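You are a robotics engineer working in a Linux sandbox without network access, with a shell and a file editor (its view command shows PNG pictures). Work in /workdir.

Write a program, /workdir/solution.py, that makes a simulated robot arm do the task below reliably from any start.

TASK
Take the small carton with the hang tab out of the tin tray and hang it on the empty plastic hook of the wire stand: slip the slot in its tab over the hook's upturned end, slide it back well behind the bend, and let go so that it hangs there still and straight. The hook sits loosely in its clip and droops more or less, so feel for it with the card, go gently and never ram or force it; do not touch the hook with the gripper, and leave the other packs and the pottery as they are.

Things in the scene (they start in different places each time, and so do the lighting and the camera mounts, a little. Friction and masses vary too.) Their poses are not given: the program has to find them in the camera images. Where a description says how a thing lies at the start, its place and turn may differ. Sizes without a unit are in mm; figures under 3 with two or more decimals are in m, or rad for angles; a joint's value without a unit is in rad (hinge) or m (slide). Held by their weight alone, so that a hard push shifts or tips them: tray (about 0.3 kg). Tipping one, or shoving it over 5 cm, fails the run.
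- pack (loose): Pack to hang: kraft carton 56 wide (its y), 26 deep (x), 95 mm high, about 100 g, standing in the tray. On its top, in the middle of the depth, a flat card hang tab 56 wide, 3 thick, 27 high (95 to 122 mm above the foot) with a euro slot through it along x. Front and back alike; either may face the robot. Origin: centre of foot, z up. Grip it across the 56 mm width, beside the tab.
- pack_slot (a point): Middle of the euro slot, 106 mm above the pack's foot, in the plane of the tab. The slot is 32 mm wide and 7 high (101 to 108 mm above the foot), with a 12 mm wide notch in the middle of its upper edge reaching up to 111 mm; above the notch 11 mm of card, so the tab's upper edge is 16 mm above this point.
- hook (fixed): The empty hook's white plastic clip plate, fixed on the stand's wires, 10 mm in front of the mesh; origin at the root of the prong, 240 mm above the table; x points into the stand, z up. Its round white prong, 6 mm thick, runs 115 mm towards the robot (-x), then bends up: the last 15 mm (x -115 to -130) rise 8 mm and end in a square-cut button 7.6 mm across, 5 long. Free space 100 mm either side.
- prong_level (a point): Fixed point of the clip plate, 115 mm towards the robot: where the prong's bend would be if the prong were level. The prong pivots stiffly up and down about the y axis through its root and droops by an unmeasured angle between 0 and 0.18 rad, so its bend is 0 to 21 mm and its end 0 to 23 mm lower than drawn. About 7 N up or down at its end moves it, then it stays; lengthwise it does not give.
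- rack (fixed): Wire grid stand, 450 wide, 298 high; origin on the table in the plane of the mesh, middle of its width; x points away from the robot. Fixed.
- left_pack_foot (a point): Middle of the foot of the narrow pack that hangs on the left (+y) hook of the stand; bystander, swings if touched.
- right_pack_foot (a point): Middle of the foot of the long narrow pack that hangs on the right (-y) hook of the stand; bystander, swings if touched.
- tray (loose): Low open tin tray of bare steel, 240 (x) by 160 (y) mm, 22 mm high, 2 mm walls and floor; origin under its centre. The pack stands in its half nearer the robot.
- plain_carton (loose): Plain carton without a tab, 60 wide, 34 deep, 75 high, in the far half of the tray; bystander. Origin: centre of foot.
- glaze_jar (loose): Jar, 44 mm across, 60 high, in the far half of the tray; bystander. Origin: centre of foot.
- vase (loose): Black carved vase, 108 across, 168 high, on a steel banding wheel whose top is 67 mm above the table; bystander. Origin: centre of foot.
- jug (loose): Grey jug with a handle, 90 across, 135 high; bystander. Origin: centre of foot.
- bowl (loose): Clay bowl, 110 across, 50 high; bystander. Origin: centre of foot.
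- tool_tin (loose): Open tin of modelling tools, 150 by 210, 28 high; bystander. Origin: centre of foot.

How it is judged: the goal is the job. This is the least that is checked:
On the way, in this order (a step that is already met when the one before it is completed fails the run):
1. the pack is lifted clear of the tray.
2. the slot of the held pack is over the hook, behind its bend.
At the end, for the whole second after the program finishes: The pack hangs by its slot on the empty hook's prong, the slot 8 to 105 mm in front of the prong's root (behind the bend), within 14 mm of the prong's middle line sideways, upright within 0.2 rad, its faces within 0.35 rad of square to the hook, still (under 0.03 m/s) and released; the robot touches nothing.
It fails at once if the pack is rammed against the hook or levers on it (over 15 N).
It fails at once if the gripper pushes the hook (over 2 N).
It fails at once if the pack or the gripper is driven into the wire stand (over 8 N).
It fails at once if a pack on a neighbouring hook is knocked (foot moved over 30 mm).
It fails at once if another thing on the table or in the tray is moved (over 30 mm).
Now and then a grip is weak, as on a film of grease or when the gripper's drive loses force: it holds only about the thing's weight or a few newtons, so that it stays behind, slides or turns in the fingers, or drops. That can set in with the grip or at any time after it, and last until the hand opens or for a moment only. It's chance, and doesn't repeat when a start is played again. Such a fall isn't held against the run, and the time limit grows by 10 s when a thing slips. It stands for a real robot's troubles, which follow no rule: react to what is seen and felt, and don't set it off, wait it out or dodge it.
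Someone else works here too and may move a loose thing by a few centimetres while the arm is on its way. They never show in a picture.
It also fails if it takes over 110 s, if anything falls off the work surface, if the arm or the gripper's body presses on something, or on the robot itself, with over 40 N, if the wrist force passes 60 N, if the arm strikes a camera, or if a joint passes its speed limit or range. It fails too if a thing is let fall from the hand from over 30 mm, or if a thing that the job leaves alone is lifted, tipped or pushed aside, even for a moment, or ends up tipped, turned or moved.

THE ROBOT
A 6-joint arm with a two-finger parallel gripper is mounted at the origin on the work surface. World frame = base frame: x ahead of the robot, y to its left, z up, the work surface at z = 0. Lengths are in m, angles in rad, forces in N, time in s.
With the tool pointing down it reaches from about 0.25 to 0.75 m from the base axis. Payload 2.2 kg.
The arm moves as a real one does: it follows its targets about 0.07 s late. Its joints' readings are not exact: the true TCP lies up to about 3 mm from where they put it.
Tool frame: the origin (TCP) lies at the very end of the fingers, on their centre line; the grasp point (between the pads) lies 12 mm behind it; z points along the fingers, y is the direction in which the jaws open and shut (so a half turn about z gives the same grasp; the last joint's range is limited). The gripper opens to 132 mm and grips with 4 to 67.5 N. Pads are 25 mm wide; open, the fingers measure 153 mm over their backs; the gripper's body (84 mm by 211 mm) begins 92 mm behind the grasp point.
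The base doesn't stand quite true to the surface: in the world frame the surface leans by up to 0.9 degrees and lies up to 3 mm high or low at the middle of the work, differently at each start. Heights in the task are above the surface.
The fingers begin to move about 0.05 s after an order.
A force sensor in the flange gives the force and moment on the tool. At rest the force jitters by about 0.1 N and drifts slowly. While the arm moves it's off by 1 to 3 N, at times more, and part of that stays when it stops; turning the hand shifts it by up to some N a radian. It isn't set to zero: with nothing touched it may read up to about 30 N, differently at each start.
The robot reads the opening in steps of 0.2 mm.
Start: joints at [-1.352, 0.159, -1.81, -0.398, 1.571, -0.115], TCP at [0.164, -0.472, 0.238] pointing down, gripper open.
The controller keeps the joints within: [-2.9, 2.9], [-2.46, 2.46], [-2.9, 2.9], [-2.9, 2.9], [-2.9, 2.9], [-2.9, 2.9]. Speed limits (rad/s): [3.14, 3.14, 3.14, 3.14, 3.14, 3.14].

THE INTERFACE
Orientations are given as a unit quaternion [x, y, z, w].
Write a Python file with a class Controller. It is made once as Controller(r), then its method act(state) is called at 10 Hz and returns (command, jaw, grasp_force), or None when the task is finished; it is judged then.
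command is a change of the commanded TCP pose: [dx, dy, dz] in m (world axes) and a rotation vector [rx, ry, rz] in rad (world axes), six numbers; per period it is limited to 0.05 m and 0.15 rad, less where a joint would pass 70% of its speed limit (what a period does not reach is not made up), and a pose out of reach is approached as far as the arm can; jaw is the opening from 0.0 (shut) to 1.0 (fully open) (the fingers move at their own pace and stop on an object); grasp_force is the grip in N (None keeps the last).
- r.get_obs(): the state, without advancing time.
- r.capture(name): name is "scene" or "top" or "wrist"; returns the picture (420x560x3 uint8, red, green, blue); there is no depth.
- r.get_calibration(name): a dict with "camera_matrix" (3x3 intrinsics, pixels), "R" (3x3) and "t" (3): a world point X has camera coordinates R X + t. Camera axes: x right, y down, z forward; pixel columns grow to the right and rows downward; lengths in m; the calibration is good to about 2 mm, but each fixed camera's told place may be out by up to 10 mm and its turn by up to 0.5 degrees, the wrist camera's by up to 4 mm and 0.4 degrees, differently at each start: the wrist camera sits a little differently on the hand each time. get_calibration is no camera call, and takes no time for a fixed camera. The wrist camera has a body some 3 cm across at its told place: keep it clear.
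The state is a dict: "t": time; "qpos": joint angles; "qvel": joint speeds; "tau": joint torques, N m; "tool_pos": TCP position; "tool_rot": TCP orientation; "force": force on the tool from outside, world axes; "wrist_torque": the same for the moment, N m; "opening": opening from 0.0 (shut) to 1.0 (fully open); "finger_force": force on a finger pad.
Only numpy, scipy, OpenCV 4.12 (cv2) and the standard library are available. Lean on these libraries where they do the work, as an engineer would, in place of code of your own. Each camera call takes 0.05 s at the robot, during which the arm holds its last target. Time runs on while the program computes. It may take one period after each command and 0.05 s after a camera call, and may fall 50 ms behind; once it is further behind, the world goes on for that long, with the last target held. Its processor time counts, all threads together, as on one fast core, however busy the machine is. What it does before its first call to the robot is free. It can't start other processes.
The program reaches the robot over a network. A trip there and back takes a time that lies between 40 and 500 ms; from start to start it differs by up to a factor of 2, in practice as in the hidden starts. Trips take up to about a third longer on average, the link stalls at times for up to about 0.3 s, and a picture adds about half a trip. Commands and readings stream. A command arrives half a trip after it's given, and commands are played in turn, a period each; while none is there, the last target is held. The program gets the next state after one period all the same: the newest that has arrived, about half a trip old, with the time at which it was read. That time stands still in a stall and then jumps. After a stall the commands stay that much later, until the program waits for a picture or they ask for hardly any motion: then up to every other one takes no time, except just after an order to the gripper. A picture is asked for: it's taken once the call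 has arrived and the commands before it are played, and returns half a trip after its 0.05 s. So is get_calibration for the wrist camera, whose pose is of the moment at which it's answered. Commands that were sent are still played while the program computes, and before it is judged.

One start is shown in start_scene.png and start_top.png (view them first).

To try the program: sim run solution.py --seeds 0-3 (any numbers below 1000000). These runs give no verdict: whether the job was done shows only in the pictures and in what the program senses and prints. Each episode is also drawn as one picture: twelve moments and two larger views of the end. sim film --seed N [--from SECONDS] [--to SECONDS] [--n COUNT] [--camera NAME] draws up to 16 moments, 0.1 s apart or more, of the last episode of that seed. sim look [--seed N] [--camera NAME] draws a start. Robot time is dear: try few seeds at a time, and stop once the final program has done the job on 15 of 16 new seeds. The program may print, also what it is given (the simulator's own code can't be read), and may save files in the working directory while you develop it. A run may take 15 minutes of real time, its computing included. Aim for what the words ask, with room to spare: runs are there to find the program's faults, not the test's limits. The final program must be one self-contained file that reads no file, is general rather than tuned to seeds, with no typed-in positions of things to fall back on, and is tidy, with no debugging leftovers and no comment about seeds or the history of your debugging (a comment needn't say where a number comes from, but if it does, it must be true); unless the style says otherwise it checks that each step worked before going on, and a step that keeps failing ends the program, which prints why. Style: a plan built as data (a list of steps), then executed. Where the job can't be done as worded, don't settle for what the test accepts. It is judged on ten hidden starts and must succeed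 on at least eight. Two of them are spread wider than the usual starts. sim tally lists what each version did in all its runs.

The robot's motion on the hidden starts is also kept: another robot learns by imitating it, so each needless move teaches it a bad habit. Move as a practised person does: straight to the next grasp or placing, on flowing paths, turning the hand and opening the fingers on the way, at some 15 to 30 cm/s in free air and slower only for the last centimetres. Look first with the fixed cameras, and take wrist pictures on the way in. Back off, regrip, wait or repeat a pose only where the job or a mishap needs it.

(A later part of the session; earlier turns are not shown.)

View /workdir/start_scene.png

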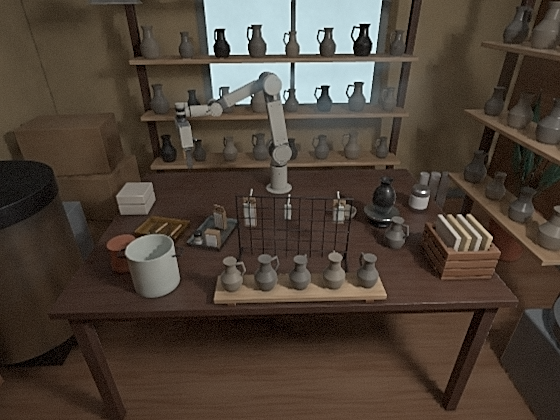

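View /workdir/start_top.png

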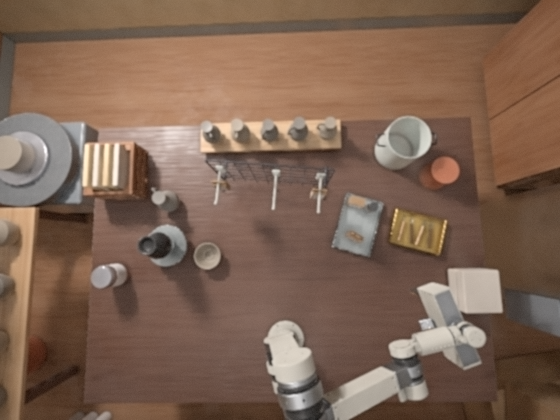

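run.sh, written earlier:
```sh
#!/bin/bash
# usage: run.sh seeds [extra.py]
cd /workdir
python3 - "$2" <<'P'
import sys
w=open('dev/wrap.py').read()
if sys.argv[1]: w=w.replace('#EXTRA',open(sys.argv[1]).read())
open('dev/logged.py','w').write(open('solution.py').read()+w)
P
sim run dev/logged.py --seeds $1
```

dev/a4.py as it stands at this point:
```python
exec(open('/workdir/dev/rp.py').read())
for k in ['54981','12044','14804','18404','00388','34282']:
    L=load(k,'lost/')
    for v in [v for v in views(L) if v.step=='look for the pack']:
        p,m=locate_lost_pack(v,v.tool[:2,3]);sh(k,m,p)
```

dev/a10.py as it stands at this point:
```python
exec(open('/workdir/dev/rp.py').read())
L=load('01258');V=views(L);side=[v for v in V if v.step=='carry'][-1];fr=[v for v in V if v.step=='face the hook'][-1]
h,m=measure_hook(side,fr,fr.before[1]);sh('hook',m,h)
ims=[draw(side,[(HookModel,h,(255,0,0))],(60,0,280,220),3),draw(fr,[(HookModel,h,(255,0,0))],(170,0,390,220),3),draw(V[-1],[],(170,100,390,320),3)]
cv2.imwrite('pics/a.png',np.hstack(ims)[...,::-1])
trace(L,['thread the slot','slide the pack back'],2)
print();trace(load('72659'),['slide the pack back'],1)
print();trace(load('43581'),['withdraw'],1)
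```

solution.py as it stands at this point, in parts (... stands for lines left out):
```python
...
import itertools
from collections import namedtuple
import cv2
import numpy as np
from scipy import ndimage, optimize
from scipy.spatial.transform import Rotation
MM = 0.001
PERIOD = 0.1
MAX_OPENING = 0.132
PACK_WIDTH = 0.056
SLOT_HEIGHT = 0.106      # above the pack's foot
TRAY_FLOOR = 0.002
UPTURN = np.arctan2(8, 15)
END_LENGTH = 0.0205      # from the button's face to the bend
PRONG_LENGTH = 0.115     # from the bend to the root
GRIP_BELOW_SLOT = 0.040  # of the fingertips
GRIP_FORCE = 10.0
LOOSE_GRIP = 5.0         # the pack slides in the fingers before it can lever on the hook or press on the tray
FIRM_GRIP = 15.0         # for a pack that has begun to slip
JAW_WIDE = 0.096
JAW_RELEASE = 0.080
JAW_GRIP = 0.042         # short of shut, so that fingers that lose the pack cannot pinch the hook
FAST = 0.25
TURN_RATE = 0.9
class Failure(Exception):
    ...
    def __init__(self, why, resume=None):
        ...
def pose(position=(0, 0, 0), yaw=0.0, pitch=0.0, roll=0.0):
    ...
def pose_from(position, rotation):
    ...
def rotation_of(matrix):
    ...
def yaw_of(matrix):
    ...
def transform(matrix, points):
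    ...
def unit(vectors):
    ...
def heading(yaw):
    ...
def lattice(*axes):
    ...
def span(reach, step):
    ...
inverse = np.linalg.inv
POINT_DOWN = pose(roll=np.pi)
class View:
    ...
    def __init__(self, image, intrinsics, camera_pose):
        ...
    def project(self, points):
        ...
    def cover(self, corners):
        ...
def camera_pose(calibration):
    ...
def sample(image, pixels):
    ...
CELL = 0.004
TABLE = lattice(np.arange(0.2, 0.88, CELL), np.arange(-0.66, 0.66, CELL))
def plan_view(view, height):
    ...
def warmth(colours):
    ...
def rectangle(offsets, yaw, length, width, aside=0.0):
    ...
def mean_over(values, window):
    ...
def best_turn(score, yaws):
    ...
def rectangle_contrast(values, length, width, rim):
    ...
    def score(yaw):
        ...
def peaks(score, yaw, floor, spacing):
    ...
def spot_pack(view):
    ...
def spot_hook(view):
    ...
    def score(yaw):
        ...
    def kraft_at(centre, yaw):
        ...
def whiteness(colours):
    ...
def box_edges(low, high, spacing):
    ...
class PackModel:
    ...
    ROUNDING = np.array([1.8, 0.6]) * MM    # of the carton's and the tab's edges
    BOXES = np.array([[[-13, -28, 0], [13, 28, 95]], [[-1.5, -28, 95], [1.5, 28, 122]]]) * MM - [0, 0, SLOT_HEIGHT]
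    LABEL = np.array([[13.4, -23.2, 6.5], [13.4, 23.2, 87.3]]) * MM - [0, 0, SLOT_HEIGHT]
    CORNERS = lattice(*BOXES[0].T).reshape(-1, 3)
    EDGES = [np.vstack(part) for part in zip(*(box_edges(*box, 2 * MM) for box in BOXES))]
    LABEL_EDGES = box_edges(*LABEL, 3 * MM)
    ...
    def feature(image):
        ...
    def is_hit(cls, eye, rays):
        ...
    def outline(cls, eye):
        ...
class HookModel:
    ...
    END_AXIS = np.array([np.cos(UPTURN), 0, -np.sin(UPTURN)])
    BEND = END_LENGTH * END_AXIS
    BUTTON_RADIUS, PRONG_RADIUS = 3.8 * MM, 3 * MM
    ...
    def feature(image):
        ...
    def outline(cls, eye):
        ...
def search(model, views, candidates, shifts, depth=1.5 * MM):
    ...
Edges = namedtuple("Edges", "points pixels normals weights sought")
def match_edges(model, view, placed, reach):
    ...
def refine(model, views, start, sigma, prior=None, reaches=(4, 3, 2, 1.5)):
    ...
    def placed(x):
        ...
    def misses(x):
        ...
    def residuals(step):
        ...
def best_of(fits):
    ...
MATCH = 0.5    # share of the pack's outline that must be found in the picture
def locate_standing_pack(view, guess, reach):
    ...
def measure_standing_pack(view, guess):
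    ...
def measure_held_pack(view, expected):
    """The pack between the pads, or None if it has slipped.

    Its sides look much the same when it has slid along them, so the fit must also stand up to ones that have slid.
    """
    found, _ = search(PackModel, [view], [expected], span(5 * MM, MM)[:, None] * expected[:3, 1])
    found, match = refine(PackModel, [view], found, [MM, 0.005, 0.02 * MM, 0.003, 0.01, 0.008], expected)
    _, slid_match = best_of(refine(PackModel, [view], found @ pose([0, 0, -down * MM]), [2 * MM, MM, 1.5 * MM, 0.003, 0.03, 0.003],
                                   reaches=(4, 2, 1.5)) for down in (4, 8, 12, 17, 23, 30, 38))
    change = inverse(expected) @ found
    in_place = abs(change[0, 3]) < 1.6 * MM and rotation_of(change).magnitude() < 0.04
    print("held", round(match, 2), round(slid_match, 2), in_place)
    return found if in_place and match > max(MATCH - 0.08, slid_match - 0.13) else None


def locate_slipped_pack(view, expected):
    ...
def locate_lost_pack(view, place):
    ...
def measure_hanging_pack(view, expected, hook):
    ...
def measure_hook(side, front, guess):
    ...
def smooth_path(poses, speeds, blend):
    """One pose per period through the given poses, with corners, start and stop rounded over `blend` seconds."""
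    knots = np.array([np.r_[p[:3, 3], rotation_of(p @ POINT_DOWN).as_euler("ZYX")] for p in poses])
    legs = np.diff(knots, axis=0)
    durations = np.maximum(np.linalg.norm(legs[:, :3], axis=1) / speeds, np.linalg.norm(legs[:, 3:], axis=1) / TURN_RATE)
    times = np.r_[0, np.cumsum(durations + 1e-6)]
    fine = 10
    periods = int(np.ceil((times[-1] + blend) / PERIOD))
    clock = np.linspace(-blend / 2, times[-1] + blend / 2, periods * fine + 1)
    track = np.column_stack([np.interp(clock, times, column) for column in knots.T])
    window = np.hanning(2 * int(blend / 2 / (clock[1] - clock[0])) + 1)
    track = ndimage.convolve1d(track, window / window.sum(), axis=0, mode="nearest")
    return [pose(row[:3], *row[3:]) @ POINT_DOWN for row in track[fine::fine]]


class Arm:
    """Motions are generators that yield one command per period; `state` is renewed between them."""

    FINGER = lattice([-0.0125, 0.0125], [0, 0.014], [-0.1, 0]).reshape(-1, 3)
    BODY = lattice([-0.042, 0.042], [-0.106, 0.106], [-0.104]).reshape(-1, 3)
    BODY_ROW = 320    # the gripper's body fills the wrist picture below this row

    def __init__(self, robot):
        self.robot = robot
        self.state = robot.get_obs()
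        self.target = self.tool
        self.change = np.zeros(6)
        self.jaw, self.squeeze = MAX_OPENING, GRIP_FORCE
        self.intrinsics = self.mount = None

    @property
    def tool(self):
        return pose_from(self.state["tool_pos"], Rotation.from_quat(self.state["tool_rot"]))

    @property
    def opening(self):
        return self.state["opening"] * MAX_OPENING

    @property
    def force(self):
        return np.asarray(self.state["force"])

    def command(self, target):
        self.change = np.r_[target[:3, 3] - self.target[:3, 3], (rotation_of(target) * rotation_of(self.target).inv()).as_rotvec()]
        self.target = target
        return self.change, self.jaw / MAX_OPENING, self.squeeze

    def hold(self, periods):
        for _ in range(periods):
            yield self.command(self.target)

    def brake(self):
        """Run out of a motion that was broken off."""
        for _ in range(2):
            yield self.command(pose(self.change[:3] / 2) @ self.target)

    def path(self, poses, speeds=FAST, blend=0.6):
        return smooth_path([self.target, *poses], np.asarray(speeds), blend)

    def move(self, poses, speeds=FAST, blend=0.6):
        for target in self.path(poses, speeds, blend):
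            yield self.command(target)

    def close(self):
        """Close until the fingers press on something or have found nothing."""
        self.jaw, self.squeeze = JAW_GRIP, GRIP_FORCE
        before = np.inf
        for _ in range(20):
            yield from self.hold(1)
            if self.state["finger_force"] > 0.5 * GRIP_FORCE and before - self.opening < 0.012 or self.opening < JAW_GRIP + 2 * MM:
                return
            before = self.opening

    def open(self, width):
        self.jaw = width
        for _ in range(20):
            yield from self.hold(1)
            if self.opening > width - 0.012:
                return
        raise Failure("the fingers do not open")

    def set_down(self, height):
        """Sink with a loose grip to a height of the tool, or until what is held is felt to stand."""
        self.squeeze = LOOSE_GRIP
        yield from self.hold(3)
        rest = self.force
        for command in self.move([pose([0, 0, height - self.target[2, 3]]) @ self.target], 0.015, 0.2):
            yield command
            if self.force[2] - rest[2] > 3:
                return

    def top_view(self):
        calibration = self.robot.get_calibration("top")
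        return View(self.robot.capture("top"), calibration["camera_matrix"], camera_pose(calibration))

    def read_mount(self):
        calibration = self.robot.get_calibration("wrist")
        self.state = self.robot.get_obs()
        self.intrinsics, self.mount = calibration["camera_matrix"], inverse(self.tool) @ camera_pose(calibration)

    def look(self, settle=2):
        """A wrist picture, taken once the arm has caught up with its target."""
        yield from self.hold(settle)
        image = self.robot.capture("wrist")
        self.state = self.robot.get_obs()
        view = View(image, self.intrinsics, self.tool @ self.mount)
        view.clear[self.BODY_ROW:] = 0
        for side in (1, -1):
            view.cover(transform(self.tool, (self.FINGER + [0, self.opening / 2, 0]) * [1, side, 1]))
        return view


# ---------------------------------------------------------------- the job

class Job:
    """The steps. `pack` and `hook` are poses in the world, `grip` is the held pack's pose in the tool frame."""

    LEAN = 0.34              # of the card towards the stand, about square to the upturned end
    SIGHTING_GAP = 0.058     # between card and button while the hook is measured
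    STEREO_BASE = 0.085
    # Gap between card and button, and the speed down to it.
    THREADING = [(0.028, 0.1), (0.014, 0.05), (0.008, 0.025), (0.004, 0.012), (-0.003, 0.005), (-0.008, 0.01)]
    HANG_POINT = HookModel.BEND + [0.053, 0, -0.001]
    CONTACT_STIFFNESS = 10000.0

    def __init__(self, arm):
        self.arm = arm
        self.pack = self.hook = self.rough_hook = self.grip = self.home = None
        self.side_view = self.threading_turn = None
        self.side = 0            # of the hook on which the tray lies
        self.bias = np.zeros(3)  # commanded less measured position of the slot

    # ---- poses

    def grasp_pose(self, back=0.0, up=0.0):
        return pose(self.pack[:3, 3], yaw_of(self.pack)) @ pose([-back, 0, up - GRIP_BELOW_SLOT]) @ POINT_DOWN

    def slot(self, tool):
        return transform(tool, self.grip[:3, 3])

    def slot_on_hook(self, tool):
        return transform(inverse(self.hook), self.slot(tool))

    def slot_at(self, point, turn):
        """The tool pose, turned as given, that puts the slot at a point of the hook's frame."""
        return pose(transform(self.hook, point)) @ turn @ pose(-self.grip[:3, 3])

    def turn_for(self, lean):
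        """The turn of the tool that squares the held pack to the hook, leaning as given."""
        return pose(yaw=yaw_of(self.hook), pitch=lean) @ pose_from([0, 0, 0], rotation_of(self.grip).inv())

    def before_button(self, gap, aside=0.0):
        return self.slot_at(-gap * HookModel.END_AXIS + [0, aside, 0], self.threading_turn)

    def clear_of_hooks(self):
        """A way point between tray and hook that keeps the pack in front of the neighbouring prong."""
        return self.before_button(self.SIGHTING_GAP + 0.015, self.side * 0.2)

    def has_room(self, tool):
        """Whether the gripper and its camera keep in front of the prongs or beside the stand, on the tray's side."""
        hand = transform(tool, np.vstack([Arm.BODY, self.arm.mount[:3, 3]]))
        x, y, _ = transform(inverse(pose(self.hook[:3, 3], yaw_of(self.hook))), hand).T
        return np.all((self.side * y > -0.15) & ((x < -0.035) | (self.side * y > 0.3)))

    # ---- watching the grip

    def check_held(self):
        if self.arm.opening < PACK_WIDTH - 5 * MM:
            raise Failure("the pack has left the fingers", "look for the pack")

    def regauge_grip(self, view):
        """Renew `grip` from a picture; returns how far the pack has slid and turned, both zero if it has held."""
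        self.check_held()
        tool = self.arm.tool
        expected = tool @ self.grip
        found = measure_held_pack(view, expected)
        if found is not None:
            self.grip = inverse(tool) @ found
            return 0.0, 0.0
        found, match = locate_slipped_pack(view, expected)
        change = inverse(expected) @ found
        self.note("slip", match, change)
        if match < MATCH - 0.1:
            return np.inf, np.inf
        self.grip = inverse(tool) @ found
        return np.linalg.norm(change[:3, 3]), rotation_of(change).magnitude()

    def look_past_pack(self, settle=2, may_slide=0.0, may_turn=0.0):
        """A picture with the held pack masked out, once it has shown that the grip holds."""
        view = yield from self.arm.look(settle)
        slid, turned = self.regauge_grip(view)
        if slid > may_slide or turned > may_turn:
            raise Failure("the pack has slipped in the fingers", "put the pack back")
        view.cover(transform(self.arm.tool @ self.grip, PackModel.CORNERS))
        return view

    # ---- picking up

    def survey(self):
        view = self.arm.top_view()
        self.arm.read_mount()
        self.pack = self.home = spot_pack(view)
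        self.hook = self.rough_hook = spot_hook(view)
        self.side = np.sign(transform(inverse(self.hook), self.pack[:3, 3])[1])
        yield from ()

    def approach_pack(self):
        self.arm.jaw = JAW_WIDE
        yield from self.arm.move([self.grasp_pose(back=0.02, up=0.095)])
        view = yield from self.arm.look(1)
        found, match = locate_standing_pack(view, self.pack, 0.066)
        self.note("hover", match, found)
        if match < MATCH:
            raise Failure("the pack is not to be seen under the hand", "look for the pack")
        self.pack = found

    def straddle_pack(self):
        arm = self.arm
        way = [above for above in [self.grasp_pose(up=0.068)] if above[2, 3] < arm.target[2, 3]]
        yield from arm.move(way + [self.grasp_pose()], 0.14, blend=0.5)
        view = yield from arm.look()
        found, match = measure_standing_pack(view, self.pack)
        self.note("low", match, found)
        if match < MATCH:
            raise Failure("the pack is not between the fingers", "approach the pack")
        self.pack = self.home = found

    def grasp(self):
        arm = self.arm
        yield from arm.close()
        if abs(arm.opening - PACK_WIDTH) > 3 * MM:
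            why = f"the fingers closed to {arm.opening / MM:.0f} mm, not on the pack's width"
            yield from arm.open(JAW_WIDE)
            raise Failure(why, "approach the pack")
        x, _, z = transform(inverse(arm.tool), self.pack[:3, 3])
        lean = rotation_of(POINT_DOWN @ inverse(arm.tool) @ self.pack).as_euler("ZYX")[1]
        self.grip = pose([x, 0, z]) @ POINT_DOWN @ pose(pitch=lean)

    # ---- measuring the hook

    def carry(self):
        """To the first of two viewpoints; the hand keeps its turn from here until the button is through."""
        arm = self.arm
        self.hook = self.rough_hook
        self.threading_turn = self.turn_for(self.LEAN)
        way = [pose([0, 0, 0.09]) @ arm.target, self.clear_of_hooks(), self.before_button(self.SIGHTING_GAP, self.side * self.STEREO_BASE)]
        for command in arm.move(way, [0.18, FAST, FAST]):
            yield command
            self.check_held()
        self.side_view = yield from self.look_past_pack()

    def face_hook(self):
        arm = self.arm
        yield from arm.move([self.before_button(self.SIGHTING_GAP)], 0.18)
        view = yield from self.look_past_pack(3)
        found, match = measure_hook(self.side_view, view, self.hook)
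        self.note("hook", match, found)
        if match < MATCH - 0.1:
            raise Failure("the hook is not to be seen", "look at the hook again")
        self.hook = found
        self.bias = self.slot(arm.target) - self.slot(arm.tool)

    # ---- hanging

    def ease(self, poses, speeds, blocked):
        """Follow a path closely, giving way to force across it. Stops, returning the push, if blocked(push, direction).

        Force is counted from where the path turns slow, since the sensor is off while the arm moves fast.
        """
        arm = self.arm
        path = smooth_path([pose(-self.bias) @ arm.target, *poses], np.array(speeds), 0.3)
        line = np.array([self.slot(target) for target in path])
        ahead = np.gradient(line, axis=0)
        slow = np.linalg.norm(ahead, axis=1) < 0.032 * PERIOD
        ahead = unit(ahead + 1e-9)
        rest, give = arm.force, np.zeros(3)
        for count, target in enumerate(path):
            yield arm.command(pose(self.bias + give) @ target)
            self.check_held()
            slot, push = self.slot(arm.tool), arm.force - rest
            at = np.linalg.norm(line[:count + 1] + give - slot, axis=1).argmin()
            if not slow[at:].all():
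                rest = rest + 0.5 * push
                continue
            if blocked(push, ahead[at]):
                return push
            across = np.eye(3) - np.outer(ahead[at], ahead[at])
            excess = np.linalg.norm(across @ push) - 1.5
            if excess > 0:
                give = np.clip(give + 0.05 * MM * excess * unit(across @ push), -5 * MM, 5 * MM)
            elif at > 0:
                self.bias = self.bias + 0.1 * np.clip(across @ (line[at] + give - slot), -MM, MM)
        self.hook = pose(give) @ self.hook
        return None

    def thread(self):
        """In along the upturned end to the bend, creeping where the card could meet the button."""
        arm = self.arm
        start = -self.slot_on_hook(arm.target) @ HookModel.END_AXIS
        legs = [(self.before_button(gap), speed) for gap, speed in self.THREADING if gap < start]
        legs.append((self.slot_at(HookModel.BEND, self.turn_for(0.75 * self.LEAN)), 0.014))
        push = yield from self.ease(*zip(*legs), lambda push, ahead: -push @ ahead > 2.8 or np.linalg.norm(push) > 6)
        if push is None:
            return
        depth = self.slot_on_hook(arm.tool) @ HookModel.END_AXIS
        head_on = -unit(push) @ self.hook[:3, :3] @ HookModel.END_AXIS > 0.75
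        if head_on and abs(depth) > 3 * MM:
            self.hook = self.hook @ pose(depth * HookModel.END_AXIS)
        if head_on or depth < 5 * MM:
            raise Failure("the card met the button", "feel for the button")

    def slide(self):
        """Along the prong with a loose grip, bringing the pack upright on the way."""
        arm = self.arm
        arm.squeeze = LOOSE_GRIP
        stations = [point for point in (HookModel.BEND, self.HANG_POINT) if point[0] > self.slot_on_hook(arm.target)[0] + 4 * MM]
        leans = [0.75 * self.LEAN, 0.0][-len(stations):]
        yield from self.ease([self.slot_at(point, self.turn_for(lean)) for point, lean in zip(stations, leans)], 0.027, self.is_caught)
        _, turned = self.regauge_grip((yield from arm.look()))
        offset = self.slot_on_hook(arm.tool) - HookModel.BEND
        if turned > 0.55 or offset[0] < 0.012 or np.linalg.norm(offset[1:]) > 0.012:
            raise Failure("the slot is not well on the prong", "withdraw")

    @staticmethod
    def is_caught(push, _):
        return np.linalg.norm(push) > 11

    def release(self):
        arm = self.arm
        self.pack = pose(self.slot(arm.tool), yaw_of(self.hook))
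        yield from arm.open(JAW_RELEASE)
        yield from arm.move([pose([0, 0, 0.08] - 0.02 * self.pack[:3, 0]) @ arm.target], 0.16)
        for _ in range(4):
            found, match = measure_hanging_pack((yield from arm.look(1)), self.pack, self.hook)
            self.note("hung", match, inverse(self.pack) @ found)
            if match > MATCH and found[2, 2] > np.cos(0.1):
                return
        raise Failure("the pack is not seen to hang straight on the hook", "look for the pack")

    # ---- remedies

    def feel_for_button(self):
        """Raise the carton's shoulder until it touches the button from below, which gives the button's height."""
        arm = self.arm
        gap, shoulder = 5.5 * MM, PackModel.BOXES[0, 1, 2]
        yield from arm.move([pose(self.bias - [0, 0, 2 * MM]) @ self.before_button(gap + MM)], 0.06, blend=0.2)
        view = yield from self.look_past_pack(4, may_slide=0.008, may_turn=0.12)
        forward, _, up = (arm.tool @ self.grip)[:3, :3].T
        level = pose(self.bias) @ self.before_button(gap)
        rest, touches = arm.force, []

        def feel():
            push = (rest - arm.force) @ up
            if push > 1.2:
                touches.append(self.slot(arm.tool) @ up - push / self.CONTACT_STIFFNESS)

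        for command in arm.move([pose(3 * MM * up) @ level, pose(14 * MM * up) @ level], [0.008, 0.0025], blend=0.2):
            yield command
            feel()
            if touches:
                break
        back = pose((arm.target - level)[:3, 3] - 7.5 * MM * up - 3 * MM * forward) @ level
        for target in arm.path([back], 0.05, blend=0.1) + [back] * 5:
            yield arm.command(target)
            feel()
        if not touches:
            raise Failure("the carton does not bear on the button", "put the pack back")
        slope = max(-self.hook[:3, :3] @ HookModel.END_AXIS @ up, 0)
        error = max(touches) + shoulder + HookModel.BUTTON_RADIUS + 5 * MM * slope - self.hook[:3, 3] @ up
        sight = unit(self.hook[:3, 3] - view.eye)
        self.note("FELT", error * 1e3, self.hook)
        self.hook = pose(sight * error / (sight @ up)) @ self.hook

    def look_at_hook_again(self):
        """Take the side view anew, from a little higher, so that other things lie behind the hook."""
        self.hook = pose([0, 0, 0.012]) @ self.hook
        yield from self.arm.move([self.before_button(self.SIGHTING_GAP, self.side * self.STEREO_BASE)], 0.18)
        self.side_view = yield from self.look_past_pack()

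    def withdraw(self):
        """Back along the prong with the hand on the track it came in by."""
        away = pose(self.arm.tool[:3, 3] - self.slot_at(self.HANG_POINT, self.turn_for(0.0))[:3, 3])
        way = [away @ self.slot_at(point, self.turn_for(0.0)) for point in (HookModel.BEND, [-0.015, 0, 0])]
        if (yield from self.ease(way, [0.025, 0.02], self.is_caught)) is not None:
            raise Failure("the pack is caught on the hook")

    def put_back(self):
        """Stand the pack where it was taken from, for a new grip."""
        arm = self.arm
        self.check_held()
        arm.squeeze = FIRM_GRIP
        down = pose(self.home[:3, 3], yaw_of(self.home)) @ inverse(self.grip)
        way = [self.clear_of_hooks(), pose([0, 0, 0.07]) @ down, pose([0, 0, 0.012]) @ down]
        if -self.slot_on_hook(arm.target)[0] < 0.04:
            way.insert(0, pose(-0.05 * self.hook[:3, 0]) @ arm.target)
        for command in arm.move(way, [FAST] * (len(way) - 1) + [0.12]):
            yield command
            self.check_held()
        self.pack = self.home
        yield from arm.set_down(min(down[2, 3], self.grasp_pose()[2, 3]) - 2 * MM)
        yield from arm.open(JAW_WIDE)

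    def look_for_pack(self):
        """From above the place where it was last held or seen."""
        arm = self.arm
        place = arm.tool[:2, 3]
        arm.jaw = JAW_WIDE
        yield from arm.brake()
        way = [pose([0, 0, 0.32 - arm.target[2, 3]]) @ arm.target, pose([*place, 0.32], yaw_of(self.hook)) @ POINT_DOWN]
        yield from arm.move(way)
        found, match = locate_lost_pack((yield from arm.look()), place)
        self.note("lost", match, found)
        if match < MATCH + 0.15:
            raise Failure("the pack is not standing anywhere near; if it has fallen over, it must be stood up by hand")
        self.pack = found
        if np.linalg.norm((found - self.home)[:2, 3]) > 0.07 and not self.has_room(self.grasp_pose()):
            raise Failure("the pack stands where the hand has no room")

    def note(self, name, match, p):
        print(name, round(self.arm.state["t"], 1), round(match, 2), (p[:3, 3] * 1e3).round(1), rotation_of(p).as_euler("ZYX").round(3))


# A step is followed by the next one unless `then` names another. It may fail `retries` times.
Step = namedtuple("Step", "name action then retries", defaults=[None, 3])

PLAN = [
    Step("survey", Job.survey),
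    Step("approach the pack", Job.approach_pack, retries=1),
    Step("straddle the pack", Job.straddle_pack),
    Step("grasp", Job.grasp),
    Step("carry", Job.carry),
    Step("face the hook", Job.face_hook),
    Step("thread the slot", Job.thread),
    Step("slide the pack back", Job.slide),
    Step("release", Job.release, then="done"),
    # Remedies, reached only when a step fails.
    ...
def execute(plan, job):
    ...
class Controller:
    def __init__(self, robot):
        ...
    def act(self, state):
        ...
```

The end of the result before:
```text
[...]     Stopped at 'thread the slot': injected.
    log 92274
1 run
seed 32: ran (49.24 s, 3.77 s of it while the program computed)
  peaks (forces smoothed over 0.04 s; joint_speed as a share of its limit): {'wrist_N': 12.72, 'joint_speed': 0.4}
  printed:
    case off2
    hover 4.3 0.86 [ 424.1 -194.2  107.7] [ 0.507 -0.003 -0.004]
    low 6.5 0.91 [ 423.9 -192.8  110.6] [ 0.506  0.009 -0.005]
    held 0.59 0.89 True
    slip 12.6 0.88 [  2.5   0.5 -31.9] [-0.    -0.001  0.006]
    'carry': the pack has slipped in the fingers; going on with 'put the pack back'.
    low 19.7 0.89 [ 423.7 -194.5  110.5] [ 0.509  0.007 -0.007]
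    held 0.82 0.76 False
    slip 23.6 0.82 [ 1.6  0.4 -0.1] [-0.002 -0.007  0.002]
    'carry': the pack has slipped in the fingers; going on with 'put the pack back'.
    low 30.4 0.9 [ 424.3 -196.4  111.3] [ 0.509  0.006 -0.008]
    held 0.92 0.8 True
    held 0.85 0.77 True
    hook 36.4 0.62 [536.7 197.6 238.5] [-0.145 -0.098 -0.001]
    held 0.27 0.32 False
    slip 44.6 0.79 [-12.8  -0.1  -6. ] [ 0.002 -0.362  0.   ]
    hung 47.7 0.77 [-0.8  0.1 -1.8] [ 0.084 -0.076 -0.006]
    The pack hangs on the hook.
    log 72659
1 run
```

```bash
cd /workdir && cat > dev/b8.py <<'E'
exec(open('/workdir/dev/rp.py').read())
L=load('72659');trace(L,['thread the slot','slide the pack back'],2)
F=np.array([s[1]['force'] for s in L['states']]);d=np.linalg.norm(F-ndimage.median_filter(F,(41,1)),axis=1);i=d.argmax();print(L['states'][i][0],L['states'][i][1]['t'],d[i])
L=load('32986','f2/');L['states']=[s for s in L['states'] if s[1]['t']>40];trace(L,['thread the slot','slide the pack back'],2)
E
python3 dev/b8.py| sed 's/thread the slot/T/;s/slide the pack back/S/'
```

```text
T 35.86 cmd [-43.8   13.1    2.01] meas [-44.59  13.34   2.7 ] F [0. 0. 0.] 10.0 55.7
T 36.92 cmd [-32.79   4.36   0.11] meas [-44.63  13.43   2.69] F [ 0.16  0.25 -0.08] 10.0 55.7
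T 37.15 cmd [-20.97   0.08  -0.77] meas [-44.63  13.42   2.69] F [-0.02  0.44 -0.04] 10.0 55.7
T 37.33 cmd [-12.43   0.08  -0.71] meas [-41.08   9.78   1.65] F [-1.06  1.14 -0.29] 10.0 55.7
T 37.53 cmd [-7.69  0.08 -0.67] meas [-26.25   0.17  -0.45] F [-0.43  0.28 -0.22] 10.0 55.7
T 37.75 cmd [-5.08  0.08 -0.65] meas [-14.99  -0.37   0.18] F [ 0.26  0.48 -0.13] 10.0 55.7
T 37.93 cmd [-3.23  0.12 -0.71] meas [-9.32 -0.19  0.37] F [ 0.08 -0.07 -0.01] 10.0 55.7
T 38.15 cmd [-2.22  0.14 -0.85] meas [-5.58 -0.08  0.71] F [-0.18  0.42 -0.28] 10.0 55.7
T 38.34 cmd [-1.23  0.16 -0.99] meas [-3.64 -0.12  0.61] F [-0.26  0.16 -0.11] 10.0 55.7
T 38.55 cmd [-0.23  0.2  -1.04] meas [-2.68 -0.25  0.21] F [-0.09  0.21 -0.24] 10.0 55.7
T 38.74 cmd [ 0.76  0.26 -1.04] meas [-1.83 -0.28 -0.  ] F [-0.46  0.41  0.03] 10.0 55.7
T 38.94 cmd [ 1.76  0.31 -1.02] meas [-0.85 -0.26 -0.12] F [-0.41  0.19 -0.13] 10.0 55.7
T 39.15 cmd [ 2.75  0.35 -0.98] meas [ 0.17 -0.21 -0.17] F [-0.82  0.01  0.02] 10.0 55.7
T 39.33 cmd [ 4.1   0.39 -0.94] meas [ 1.08 -0.17 -0.14] F [-0.48 -0.   -0.15] 10.0 55.7
T 39.53 cmd [ 6.08  0.41 -0.89] meas [ 2.08 -0.12 -0.12] F [-0.11  0.26  0.18] 10.0 55.7
T 39.74 cmd [ 8.08  0.43 -0.86] meas [ 3.22 -0.08 -0.06] F [-0.32  0.43 -0.22] 10.0 55.7
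T 39.93 cmd [10.26  0.43 -0.81] meas [ 4.98 -0.04 -0.01] F [-0.59  0.45  0.25] 10.0 55.7
T 40.14 cmd [12.51  0.43 -0.77] meas [ 7.08 -0.04  0.  ] F [-0.23  0.8   0.16] 10.0 55.7
T 40.33 cmd [14.75  0.46 -0.74] meas [ 8.5  -0.22  0.24] F [-0.48  0.31 -1.03] 10.0 55.7
T 40.55 cmd [16.97  0.38 -0.78] meas [12.53  0.22 -0.54] F [-0.69  0.62 -0.23] 10.0 55.7
T 40.69 cmd [19.21  0.41 -0.6 ] meas [14.41  0.27 -1.44] F [-1.38  0.91  2.48] 10.0 55.7
T 40.95 cmd [20.83  0.44 -0.44] meas [16.26 -0.12 -0.96] F [-0.34  0.73  0.3 ] 10.0 55.7
S 41.14 cmd [20.99  0.43 -0.5 ] meas [16.84 -0.19 -0.63] F [-0.08  0.23 -0.65] 10.0 55.7
S 41.34 cmd [23.75  0.44  1.02] meas [18.82  0.04 -0.12] F [-0.28  0.93 -0.48] 10.0 55.7
S 41.52 cmd [27.67  0.44  3.15] meas [20.26  0.17 -0.01] F [-0.57  0.25 -0.13] 5.0 55.9
S 41.73 cmd [31.57  0.44  5.27] meas [21.6   0.11  1.13] F [-1.01  0.62  0.85] 5.0 55.7
S 41.94 cmd [35.49  0.46  7.38] meas [25.42 -0.21  3.12] F [-0.51  0.97  0.86] 5.0 55.7
S 42.13 cmd [39.39  0.48  9.5 ] meas [29.17 -0.33  4.95] F [-1.62  1.08  0.66] 5.0 55.7
S 42.33 cmd [43.29  0.49 11.61] meas [33.14 -0.41  7.08] F [-1.42  0.58  0.32] 5.0 55.7
S 42.54 cmd [47.17  0.5  13.75] meas [37.2  -0.46  9.44] F [-2.47  0.4   1.34] 5.0 55.7
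S 42.73 cmd [50.98  0.49 16.02] meas [40.95 -0.46 11.69] F [-4.23 -0.2   2.36] 5.0 55.7
S 42.94 cmd [54.72  0.51 18.42] meas [44.97 -0.49 14.11] F [-5.04  0.32  3.74] 5.0 55.7
S 43.15 cmd [58.46  0.53 20.82] meas [48.93 -0.63 16.67] F [-5.38  0.35  3.66] 5.0 55.7
S 43.34 cmd [62.23  0.55 23.16] meas [52.47 -0.81 19.11] F [-4.92  0.5   3.08] 5.0 55.7
S 43.53 cmd [65.98  0.58 25.23] meas [55.93 -1.03 21.72] F [-2.82  0.81  1.13] 5.0 55.7
S 43.75 cmd [67.06  0.68 25.66] meas [59.79 -1.16 24.93] F [-1.7  -0.32  0.23] 5.0 55.7
S 43.94 cmd [68.03  0.56 23.79] meas [64.47 -0.31 24.55] F [-5.47 -0.54  2.66] 5.0 55.7
put the pack back 18.0167 13.730257274838632
T 40.02 cmd [ 2.69  0.64 -0.8 ] meas [-0.06 -0.39 -0.16] F [0. 0. 0.] 10.0 55.7
T 40.23 cmd [ 4.03  0.71 -0.68] meas [ 0.97 -0.37 -0.06] F [-0.13 -0.11  0.19] 10.0 55.7
T 40.40 cmd [ 5.99  0.78 -0.53] meas [ 1.84 -0.36  0.03] F [ 0.31 -0.29  0.21] 10.0 55.7
T 40.62 cmd [ 7.97  0.85 -0.39] meas [ 3.02 -0.34  0.14] F [-0.15  0.04  0.47] 10.0 55.7
T 40.83 cmd [10.15  0.92 -0.23] meas [ 4.78 -0.32  0.31] F [-0.38 -0.08  0.36] 10.0 55.7
T 41.02 cmd [12.4   0.99 -0.06] meas [ 6.78 -0.3   0.42] F [0.19 0.11 0.3 ] 10.0 55.7
T 41.22 cmd [14.64  1.05  0.14] meas [ 7.86 -0.29  0.06] F [ 0.29 -0.28 -0.11] 10.0 55.7
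T 41.42 cmd [16.89  1.08  0.09] meas [11.84 -0.24  1.71] F [-0.06 -0.17 -0.39] 10.0 55.7
T 41.61 cmd [19.13  1.12  0.32] meas [14.16  0.05 -0.2 ] F [ 0.32 -0.03  0.43] 10.0 55.7
T 41.83 cmd [20.78  1.01  0.64] meas [16.24  0.61 -0.75] F [-0.26 -0.24 -0.17] 10.0 55.7
S 42.01 cmd [20.91  0.93  0.9 ] meas [17.72  0.71  0.65] F [-0.21 -0.27  0.33] 10.0 55.7
S 42.22 cmd [23.59  0.93  2.57] meas [19.78  0.66  1.31] F [ 0.12 -0.03  0.97] 10.0 55.7
S 42.42 cmd [27.37  0.93  4.93] meas [20.51  0.6   1.6 ] F [-0.27 -0.18  0.32] 5.0 55.9
S 42.62 cmd [31.18  0.87  7.23] meas [21.47  0.61  2.39] F [-0.17 -0.42  0.73] 5.0 55.9
S 42.82 cmd [35.01  0.76  9.5 ] meas [24.89  0.56  4.4 ] F [-0.13 -0.29 -0.38] 5.0 55.9
S 43.00 cmd [38.84  0.64 11.75] meas [28.37  0.59  6.58] F [-0.36  0.09  0.23] 5.0 55.9
S 43.23 cmd [42.67  0.53 13.99] meas [32.66  0.6   9.13] F [-0.32 -0.03  0.31] 5.0 55.9
S 43.42 cmd [46.5   0.42 16.23] meas [36.48  0.56 11.38] F [-0.09 -0.32  0.36] 5.0 55.9
S 43.62 cmd [50.32  0.31 18.46] meas [40.3   0.52 13.62] F [-0.8   0.44  0.35] 5.0 55.9
S 43.80 cmd [54.15  0.2  20.67] meas [43.61  0.59 15.64] F [-0.2  -0.11  0.08] 5.0 55.9
S 44.02 cmd [58.01  0.09 22.83] meas [47.8   0.57 18.43] F [-0.62  0.43  0.26] 5.0 55.9
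S 44.23 cmd [61.89  0.03 24.94] meas [51.52  0.55 21.31] F [-1.13 -0.85  0.96] 5.0 55.7
S 44.42 cmd [65.72 -0.08 26.88] meas [54.98  0.53 23.87] F [-0.38  0.28  0.88] 5.0 55.7
S 44.61 cmd [66.84 -0.18 27.28] meas [58.19  0.52 26.64] F [0.01 0.44 0.53] 5.0 55.7
S 44.83 cmd [66.84 -0.18 27.28] meas [62.78  0.54 28.31] F [-5.23 -0.13  3.58] 5.0 55.7
```

```bash
cd /workdir && python3 - <<'E'
s=open('solution.py').read()
def rep(a,b):
    global s
    assert s.count(a)==1,(s.count(a),a)
    s=s.replace(a,b)
def between(a,b,new):
    global s
    i=s.index(a);j=s.index(b,i);s=s[:i]+new+s[j:]
rep("[0.053, 0, -0.001]","[0.053, 0, -0.0003]")
rep("abs(change[0, 3]) < 1.6 * MM","abs(change[0, 3]) < 2.5 * MM")
between('    def release','    # ---- remedies','''    def release(self):
        """Let go, lift the hand away and watch until the pack hangs straight and its foot stays put."""
        arm = self.arm
        before = arm.tool @ self.grip
        self.pack = pose(before[:3, 3], yaw_of(self.hook))
        yield from arm.open(JAW_RELEASE)
        yield from arm.move([pose([0, 0, 0.08] - 0.02 * self.pack[:3, 0]) @ arm.target], 0.16)
        for _ in range(8):
            found, match = measure_hanging_pack((yield from arm.look(1)), self.pack, self.hook)
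            self.note("hung", match, inverse(self.pack) @ found)
            swing = transform(found - before, [0, 0, -SLOT_HEIGHT])[:2]
            if match > MATCH and found[2, 2] > np.cos(0.1) and np.linalg.norm(swing) < 3 * MM:
                return
            before = found
        raise Failure("the pack is not seen to hang still and straight", "look for the pack")

''')
open('solution.py','w').write(s)
E
dev/run.sh 40-51 | grep -v "drawn\|hover\|low "
```

```text
seed 40: ran (25.65 s, 1.49 s of it while the program computed)
  peaks (forces smoothed over 0.04 s; joint_speed as a share of its limit): {'wrist_N': 2.12, 'joint_speed': 0.27}
  printed:
    held 0.99 0.9 True
    held 0.99 0.89 True
    hook 12.9 0.91 [552.5  53.4 235.7] [ 0.09  -0.07  -0.001]
    held 0.9 0.82 True
    hung 24.1 0.88 [-0.2  0.3 -0.4] [-0.     0.011 -0.021]
    The pack hangs on the hook.
    log 15941
seed 41: ran (24.97 s, 1.41 s of it while the program computed)
  peaks (forces smoothed over 0.04 s; joint_speed as a share of its limit): {'wrist_N': 4.86, 'joint_speed': 0.23}
  printed:
    held 0.76 0.78 True
    held 0.8 0.82 True
    hook 12.1 0.72 [589.3  93.2 231.1] [ 0.085 -0.134 -0.001]
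    held 0.7 0.58 True
    hung 23.0 0.75 [-2.5 -0.7 -2.4] [ 0.071 -0.012  0.   ]
    hung 23.6 0.72 [-2.4 -0.6 -2.1] [ 0.077  0.005 -0.005]
    The pack hangs on the hook.
    log 65313
seed 42: ran (33.03 s, 2.26 s of it while the program computed)
  peaks (forces smoothed over 0.04 s; joint_speed as a share of its limit): {'wrist_N': 6.16, 'joint_speed': 0.41}
  printed:
    held 0.84 0.92 True
    held 0.81 0.92 True
    hook 11.9 0.88 [533.7 156.  250.3] [ 0.1   -0.037  0.   ]
    'thread the slot': the card met the button; going on with 'feel for the button'.
    held 0.83 0.82 True
    FELT 21.0 3.15 [533.7 156.  250.3] [ 0.1   -0.037  0.   ]
    held 0.7 0.87 False
    slip 28.1 0.87 [-6.9 -0.1 -5. ] [-0.001 -0.076  0.001]
    hung 31.0 0.9 [ 0.  -0.1 -4.4] [-0.005  0.006 -0.007]
    hung 31.5 0.89 [ 0.1 -0.1 -3.8] [-0.006  0.008 -0.006]
    The pack hangs on the hook.
    log 29256
seed 43: ran (36.27 s, 2.4 s of it while the program computed)
  peaks (forces smoothed over 0.04 s; joint_speed as a share of its limit): {'wrist_N': 5.67, 'joint_speed': 0.25}
  printed:
    held 0.83 0.85 False
    slip 10.5 0.94 [-0.4 -0.6 -2. ] [ 0.002 -0.051 -0.002]
    'carry': the pack has slipped in the fingers; going on with 'put the pack back'.
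    held 0.88 0.85 True
    held 0.93 0.85 True
    hook 23.7 0.61 [541.1  84.4 247.9] [ 0.096 -0.014  0.   ]
    held 0.64 0.63 True
    hung 34.8 0.81 [ 0.8 -1.   1.5] [-0.003 -0.005 -0.001]
    The pack hangs on the hook.
    log 28672
seed 44: ran (26.09 s, 1.48 s of it while the program computed)
  peaks (forces smoothed over 0.04 s; joint_speed as a share of its limit): {'wrist_N': 1.99, 'joint_speed': 0.42}
  printed:
    held 0.77 0.78 True
    held 0.66 0.72 True
    hook 13.3 0.64 [516.2 148.1 237.2] [ 0.01  -0.084  0.001]
    held 0.75 0.73 True
    hung 24.6 0.81 [-0.5  0.8 -0.7] [ 0.007 -0.009 -0.03 ]
    The pack hangs on the hook.
    log 14704
seed 45: ran (24.26 s, 1.4 s of it while the program computed)
  peaks (forces smoothed over 0.04 s; joint_speed as a share of its limit): {'wrist_N': 2.84, 'joint_speed': 0.22}
  printed:
    held 0.9 0.86 True
    held 0.92 0.88 True
    hook 12.0 0.63 [558.   79.9 226.3] [ 0.038 -0.176  0.   ]
    held 0.83 0.84 True
    hung 22.8 0.86 [ 0.4 -0.3 -0.5] [-0.001  0.002 -0.002]
    The pack hangs on the hook.
    log 24424
seed 46: ran (24.72 s, 1.39 s of it while the program computed)
  peaks (forces smoothed over 0.04 s; joint_speed as a share of its limit): {'wrist_N': 2.53, 'joint_speed': 0.24}
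  printed:
    held 0.89 0.89 True
    held 0.99 0.99 True
    hook 12.1 0.89 [576.7  67.4 227.1] [-0.029 -0.153  0.   ]
    held 0.75 0.76 True
    hung 23.3 0.74 [ 0.8  0.6 -1.3] [ 0.004 -0.016 -0.01 ]
    The pack hangs on the hook.
    log 52032
seed 47: ran (25.99 s, 1.39 s of it while the program computed)
  peaks (forces smoothed over 0.04 s; joint_speed as a share of its limit): {'wrist_N': 2.48, 'joint_speed': 0.2}
  printed:
    held 0.83 0.78 True
    held 0.92 0.76 True
    hook 12.7 0.69 [535.1 153.9 222.2] [ 0.124 -0.153 -0.   ]
    held 0.88 0.78 True
    hung 23.8 0.87 [ 0.2 -0.7 -0.9] [-0.009 -0.004 -0.032]
    hung 24.5 0.86 [ 0.3 -0.2 -0.2] [ 0.002 -0.002 -0.032]
    The pack hangs on the hook.
    log 25165
seed 48: ran (24.53 s, 1.42 s of it while the program computed)
  peaks (forces smoothed over 0.04 s; joint_speed as a share of its limit): {'wrist_N': 5.08, 'joint_speed': 0.37}
  printed:
    held 0.8 0.76 True
    held 0.81 0.77 True
    hook 12.2 0.72 [555.8  88.6 230.8] [ 0.072 -0.097 -0.001]
    held 0.72 0.71 True
    hung 23.0 0.78 [-0.7 -0.3 -1.8] [ 0.005 -0.005 -0.019]
    The pack hangs on the hook.
    log 23796
seed 49: ran (27.57 s, 1.45 s of it while the program computed)
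  peaks (forces smoothed over 0.04 s; joint_speed as a share of its limit): {'wrist_N': 3.79, 'joint_speed': 0.21}
  printed:
    held 0.76 0.68 True
    held 0.8 0.75 True
    hook 13.7 0.88 [547.3 100.2 228.6] [ 0.087 -0.161  0.   ]
    held 0.84 0.83 True
    hung 25.2 0.87 [0.5 0.  1.3] [ 0.004 -0.002  0.033]
    hung 26.1 0.88 [ 0.4 -0.1  2.2] [ 0.004 -0.003  0.033]
    The pack hangs on the hook.
    log 76110
seed 50: ran (25.12 s, 1.46 s of it while the program computed)
  peaks (forces smoothed over 0.04 s; joint_speed as a share of its limit): {'wrist_N': 7.53, 'joint_speed': 0.22}
  printed:
    held 0.84 0.81 True
    held 0.81 0.78 True
    hook 13.1 0.71 [557.3 258.8 227.3] [-0.151 -0.154  0.   ]
    held 0.82 0.78 True
    hung 23.6 0.76 [ 0.8  0.5 -2.7] [0.015 0.005 0.008]
    The pack hangs on the hook.
    log 97632
seed 51: ran (30.2 s, 2.15 s of it while the program computed)
  peaks (forces smoothed over 0.04 s; joint_speed as a share of its limit): {'wrist_N': 8.57, 'joint_speed': 0.24}
  printed:
    held 0.74 0.68 True
    held 0.76 0.74 True
    hook 13.6 0.76 [540.5 221.6 221.3] [ 0.138 -0.168 -0.001]
    held 0.31 0.6 False
    slip 21.9 0.84 [-7.   0.2 -3.5] [ 0.003 -0.202  0.004]
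    hung 25.2 0.84 [-1.2  0.9 -0.7] [ 0.     0.073 -0.03 ]
    hung 25.9 0.86 [-0.8  0.9 -0.6] [-0.026  0.022 -0.04 ]
    hung 26.6 0.88 [-0.2  1.  -1. ] [ 0.009 -0.068 -0.005]
    hung 27.3 0.84 [-0.3  1.1 -0.1] [ 0.034 -0.005 -0.005]
    hung 28.0 0.88 [-0.6  0.9 -0.8] [-0.001 -0.012 -0.036]
    hung 28.7 0.83 [-0.3  1.1 -0.1] [-0.008 -0.016 -0.021]
    The pack hangs on the hook.
    log 66463
12 run
```

```bash
cd /workdir && cat > dev/b8.py <<'E'
exec(open('/workdir/dev/rp.py').read())
for k in ('97632','66463'):
    L=load(k);L['states']=[s for s in L['states'] if s[1]['t']>16];trace(L,['thread the slot','slide the pack back'],2);print()
V=views(load('29256'));p,m=measure_standing_pack(V[1],V[1].before[0]);sh('low',m,p);sh('hover',0,V[1].before[0])
ims=[draw(V[1],[(PackModel,p,(255,0,0))],(190,160,370,330),4),draw(V[2],[(PackModel,V[2].tool@V[2].before[2],(255,0,0))],(190,160,370,330),4)]
cv2.imwrite('pics/a.png',np.hstack(ims)[...,::-1])
E
python3 dev/b8.py| sed 's/thread the slot/T/;s/slide the pack back/S/'
```

View /workdir/pics/a.png

```text
T 16.10 cmd [ 2.99  0.39 -0.67] meas [ 0.01 -0.17 -0.4 ] F [0. 0. 0.] 10.0 55.7
T 16.31 cmd [ 4.56  0.39 -0.62] meas [ 1.04 -0.12 -0.31] F [ 0.29  0.09 -0.64] 10.0 55.7
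T 16.48 cmd [ 6.54  0.38 -0.59] meas [ 1.86 -0.08 -0.21] F [-0.11 -0.16 -0.92] 10.0 55.7
T 16.70 cmd [ 8.56  0.38 -0.63] meas [ 3.1  -0.05 -0.06] F [-0.21  0.25 -1.91] 10.0 55.7
T 16.91 cmd [10.7   0.38 -0.61] meas [ 5.26 -0.04  0.57] F [ 0.93 -0.07  0.98] 10.0 55.7
T 17.08 cmd [12.86  0.38 -0.62] meas [ 7.07 -0.05  0.78] F [-0.43 -0.12  0.44] 10.0 55.7
S 17.31 cmd [14.03  0.42 -0.57] meas [ 9.12 -0.14  1.23] F [-1.74 -0.22 -2.37] 10.0 55.7
S 17.50 cmd [16.92  0.44  0.06] meas [13.06  0.15 -1.3 ] F [0.89 0.01 2.08] 10.0 55.7
S 17.71 cmd [20.95  0.47  0.99] meas [14.43 -0.19 -0.93] F [0.56 0.15 1.27] 5.0 55.9
S 17.91 cmd [24.76  0.49  3.45] meas [15.14 -0.21  0.57] F [0.22 0.08 1.67] 5.0 55.9
S 18.08 cmd [28.55  0.52  6.06] meas [18.23 -0.46  1.12] F [0.19 0.25 1.34] 5.0 55.9
S 18.28 cmd [32.33  0.54  8.57] meas [22.15 -0.74  2.54] F [0.31 0.29 1.39] 5.0 55.9
S 18.51 cmd [36.12  0.54 11.  ] meas [26.61 -0.72  5.68] F [0.76 0.12 1.45] 5.0 55.9
S 18.70 cmd [39.93  0.55 13.4 ] meas [30.27 -0.8   8.09] F [0.44 0.49 1.57] 5.0 55.9
S 18.91 cmd [43.73  0.65 15.81] meas [34.26 -0.92 10.7 ] F [ 0.79 -0.2   0.94] 5.0 55.9
S 19.10 cmd [47.54  0.66 18.19] meas [37.97 -1.02 13.05] F [ 0.97 -0.01  1.7 ] 5.0 55.9
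S 19.31 cmd [51.37  0.66 20.53] meas [41.57 -0.39 15.38] F [0.79 0.46 1.28] 5.0 55.9
S 19.51 cmd [55.19  0.66 22.88] meas [45.1   0.22 17.67] F [0.98 0.15 0.88] 5.0 55.9
S 19.70 cmd [59.02  0.69 25.21] meas [48.71  0.25 19.99] F [1.11 0.21 1.42] 5.0 55.9
S 19.91 cmd [62.88  0.67 27.49] meas [52.57  0.22 22.63] F [ 0.83  0.54 -0.11] 5.0 55.9
S 20.11 cmd [65.68  0.66 29.04] meas [56.13  0.16 25.16] F [ 1.02 -0.13 -1.05] 5.0 55.9
S 20.31 cmd [66.08  0.52 27.88] meas [59.84 -0.03 26.47] F [ 1.82  0.08 -3.03] 5.0 55.9

T 16.03 cmd [-0.54  0.31 -1.03] meas [-3.59 -0.31 -0.25] F [0. 0. 0.] 10.0 55.9
T 16.23 cmd [ 0.44  0.37 -0.94] meas [-2.61 -0.27 -0.26] F [0.15 0.04 0.45] 10.0 55.9
T 16.43 cmd [ 1.43  0.41 -0.85] meas [-1.68 -0.21 -0.22] F [-0.31  0.05  0.05] 10.0 55.9
T 16.62 cmd [ 2.41  0.44 -0.72] meas [-0.96 -0.12 -0.34] F [-2.56 -0.18  0.05] 10.0 55.9
T 16.84 cmd [ 3.48  0.45 -0.74] meas [ 0.23  0.01 -0.74] F [-0.3   0.2  -1.93] 9.9 55.9
T 17.03 cmd [ 5.31  0.43 -0.74] meas [ 1.08  0.12 -0.67] F [-1.06  0.04 -2.81] 9.9 55.9
T 17.23 cmd [ 7.3   0.44 -0.85] meas [ 2.01  0.2  -0.54] F [-1.75  0.63 -4.06] 10.0 55.9
T 17.44 cmd [ 9.4   0.49 -1.05] meas [ 3.44 -0.2  -0.34] F [-1.55  0.84 -4.92] 10.0 55.9
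T 17.61 cmd [11.63  0.48 -1.14] meas [ 5.23 -0.31  0.03] F [-1.53  0.4  -3.89] 10.0 55.9
T 17.82 cmd [13.85  0.48 -1.09] meas [ 7.57 -0.16  0.56] F [-0.45  0.53 -1.65] 9.9 55.9
S 18.03 cmd [15.05  0.51 -1.08] meas [ 9.35 -0.07  1.08] F [-2.25  0.1  -5.47] 9.9 55.9
S 18.23 cmd [17.84  0.49  0.03] meas [13.18  0.35  0.11] F [ 0.15 -0.04  0.25] 9.9 55.9
S 18.44 cmd [21.72  0.47  1.86] meas [15.37 -0.32 -2.32] F [ 0.05  0.18 -0.03] 5.0 55.9
S 18.64 cmd [25.35  0.49  4.62] meas [15.73 -0.26 -0.38] F [-0.38  0.46  0.24] 5.0 55.9
S 18.84 cmd [28.96  0.54  7.37] meas [18.7   0.1   1.17] F [-0.07  0.84 -0.14] 5.0 55.9
S 19.02 cmd [32.64  0.56  9.89] meas [21.7  -0.17  2.26] F [-0.25  0.44 -1.76] 5.0 55.9
S 19.23 cmd [36.25  0.55 12.45] meas [25.81  0.12  5.55] F [-0.35 -0.24 -2.9 ] 5.0 55.9
S 19.44 cmd [39.89  0.58 14.97] meas [29.6  -0.11  8.27] F [-0.14  0.7  -4.92] 5.0 55.9
S 19.62 cmd [43.56  0.63 17.44] meas [32.84 -0.2  10.54] F [ 0.41  0.16 -4.83] 5.0 55.9
S 19.84 cmd [47.32  0.63 19.74] meas [36.91 -0.28 13.4 ] F [ 1.11  0.34 -5.75] 5.0 55.9
S 20.04 cmd [51.14  0.63 21.95] meas [40.6  -0.31 16.  ] F [ 1.02 -0.28 -7.01] 5.0 55.9
S 20.21 cmd [54.99  0.65 24.11] meas [43.71 -0.32 18.24] F [-0.09  0.93 -7.62] 5.0 55.9
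S 20.44 cmd [58.84  0.65 26.25] meas [48.04 -0.38 21.26] F [ 0.9  -0.02 -7.32] 5.0 55.7
S 20.64 cmd [62.7   0.68 28.36] meas [51.72 -0.42 24.1 ] F [ 1.22  0.77 -6.64] 5.0 55.7
S 20.84 cmd [65.41  0.69 29.89] meas [55.38 -0.41 27.37] F [ 0.41  0.29 -6.35] 5.0 55.7
S 21.04 cmd [65.49  0.54 29.29] meas [58.84 -0.62 29.89] F [ 0.27  0.51 -5.78] 5.0 55.7

  low 0.87 [ 443.8 -222.1  109.9] ['0.607', '0.006', '0.004']
  hover 0 [ 444.5 -222.5  110.3] ['0.600', '-0.002', '0.005']
```

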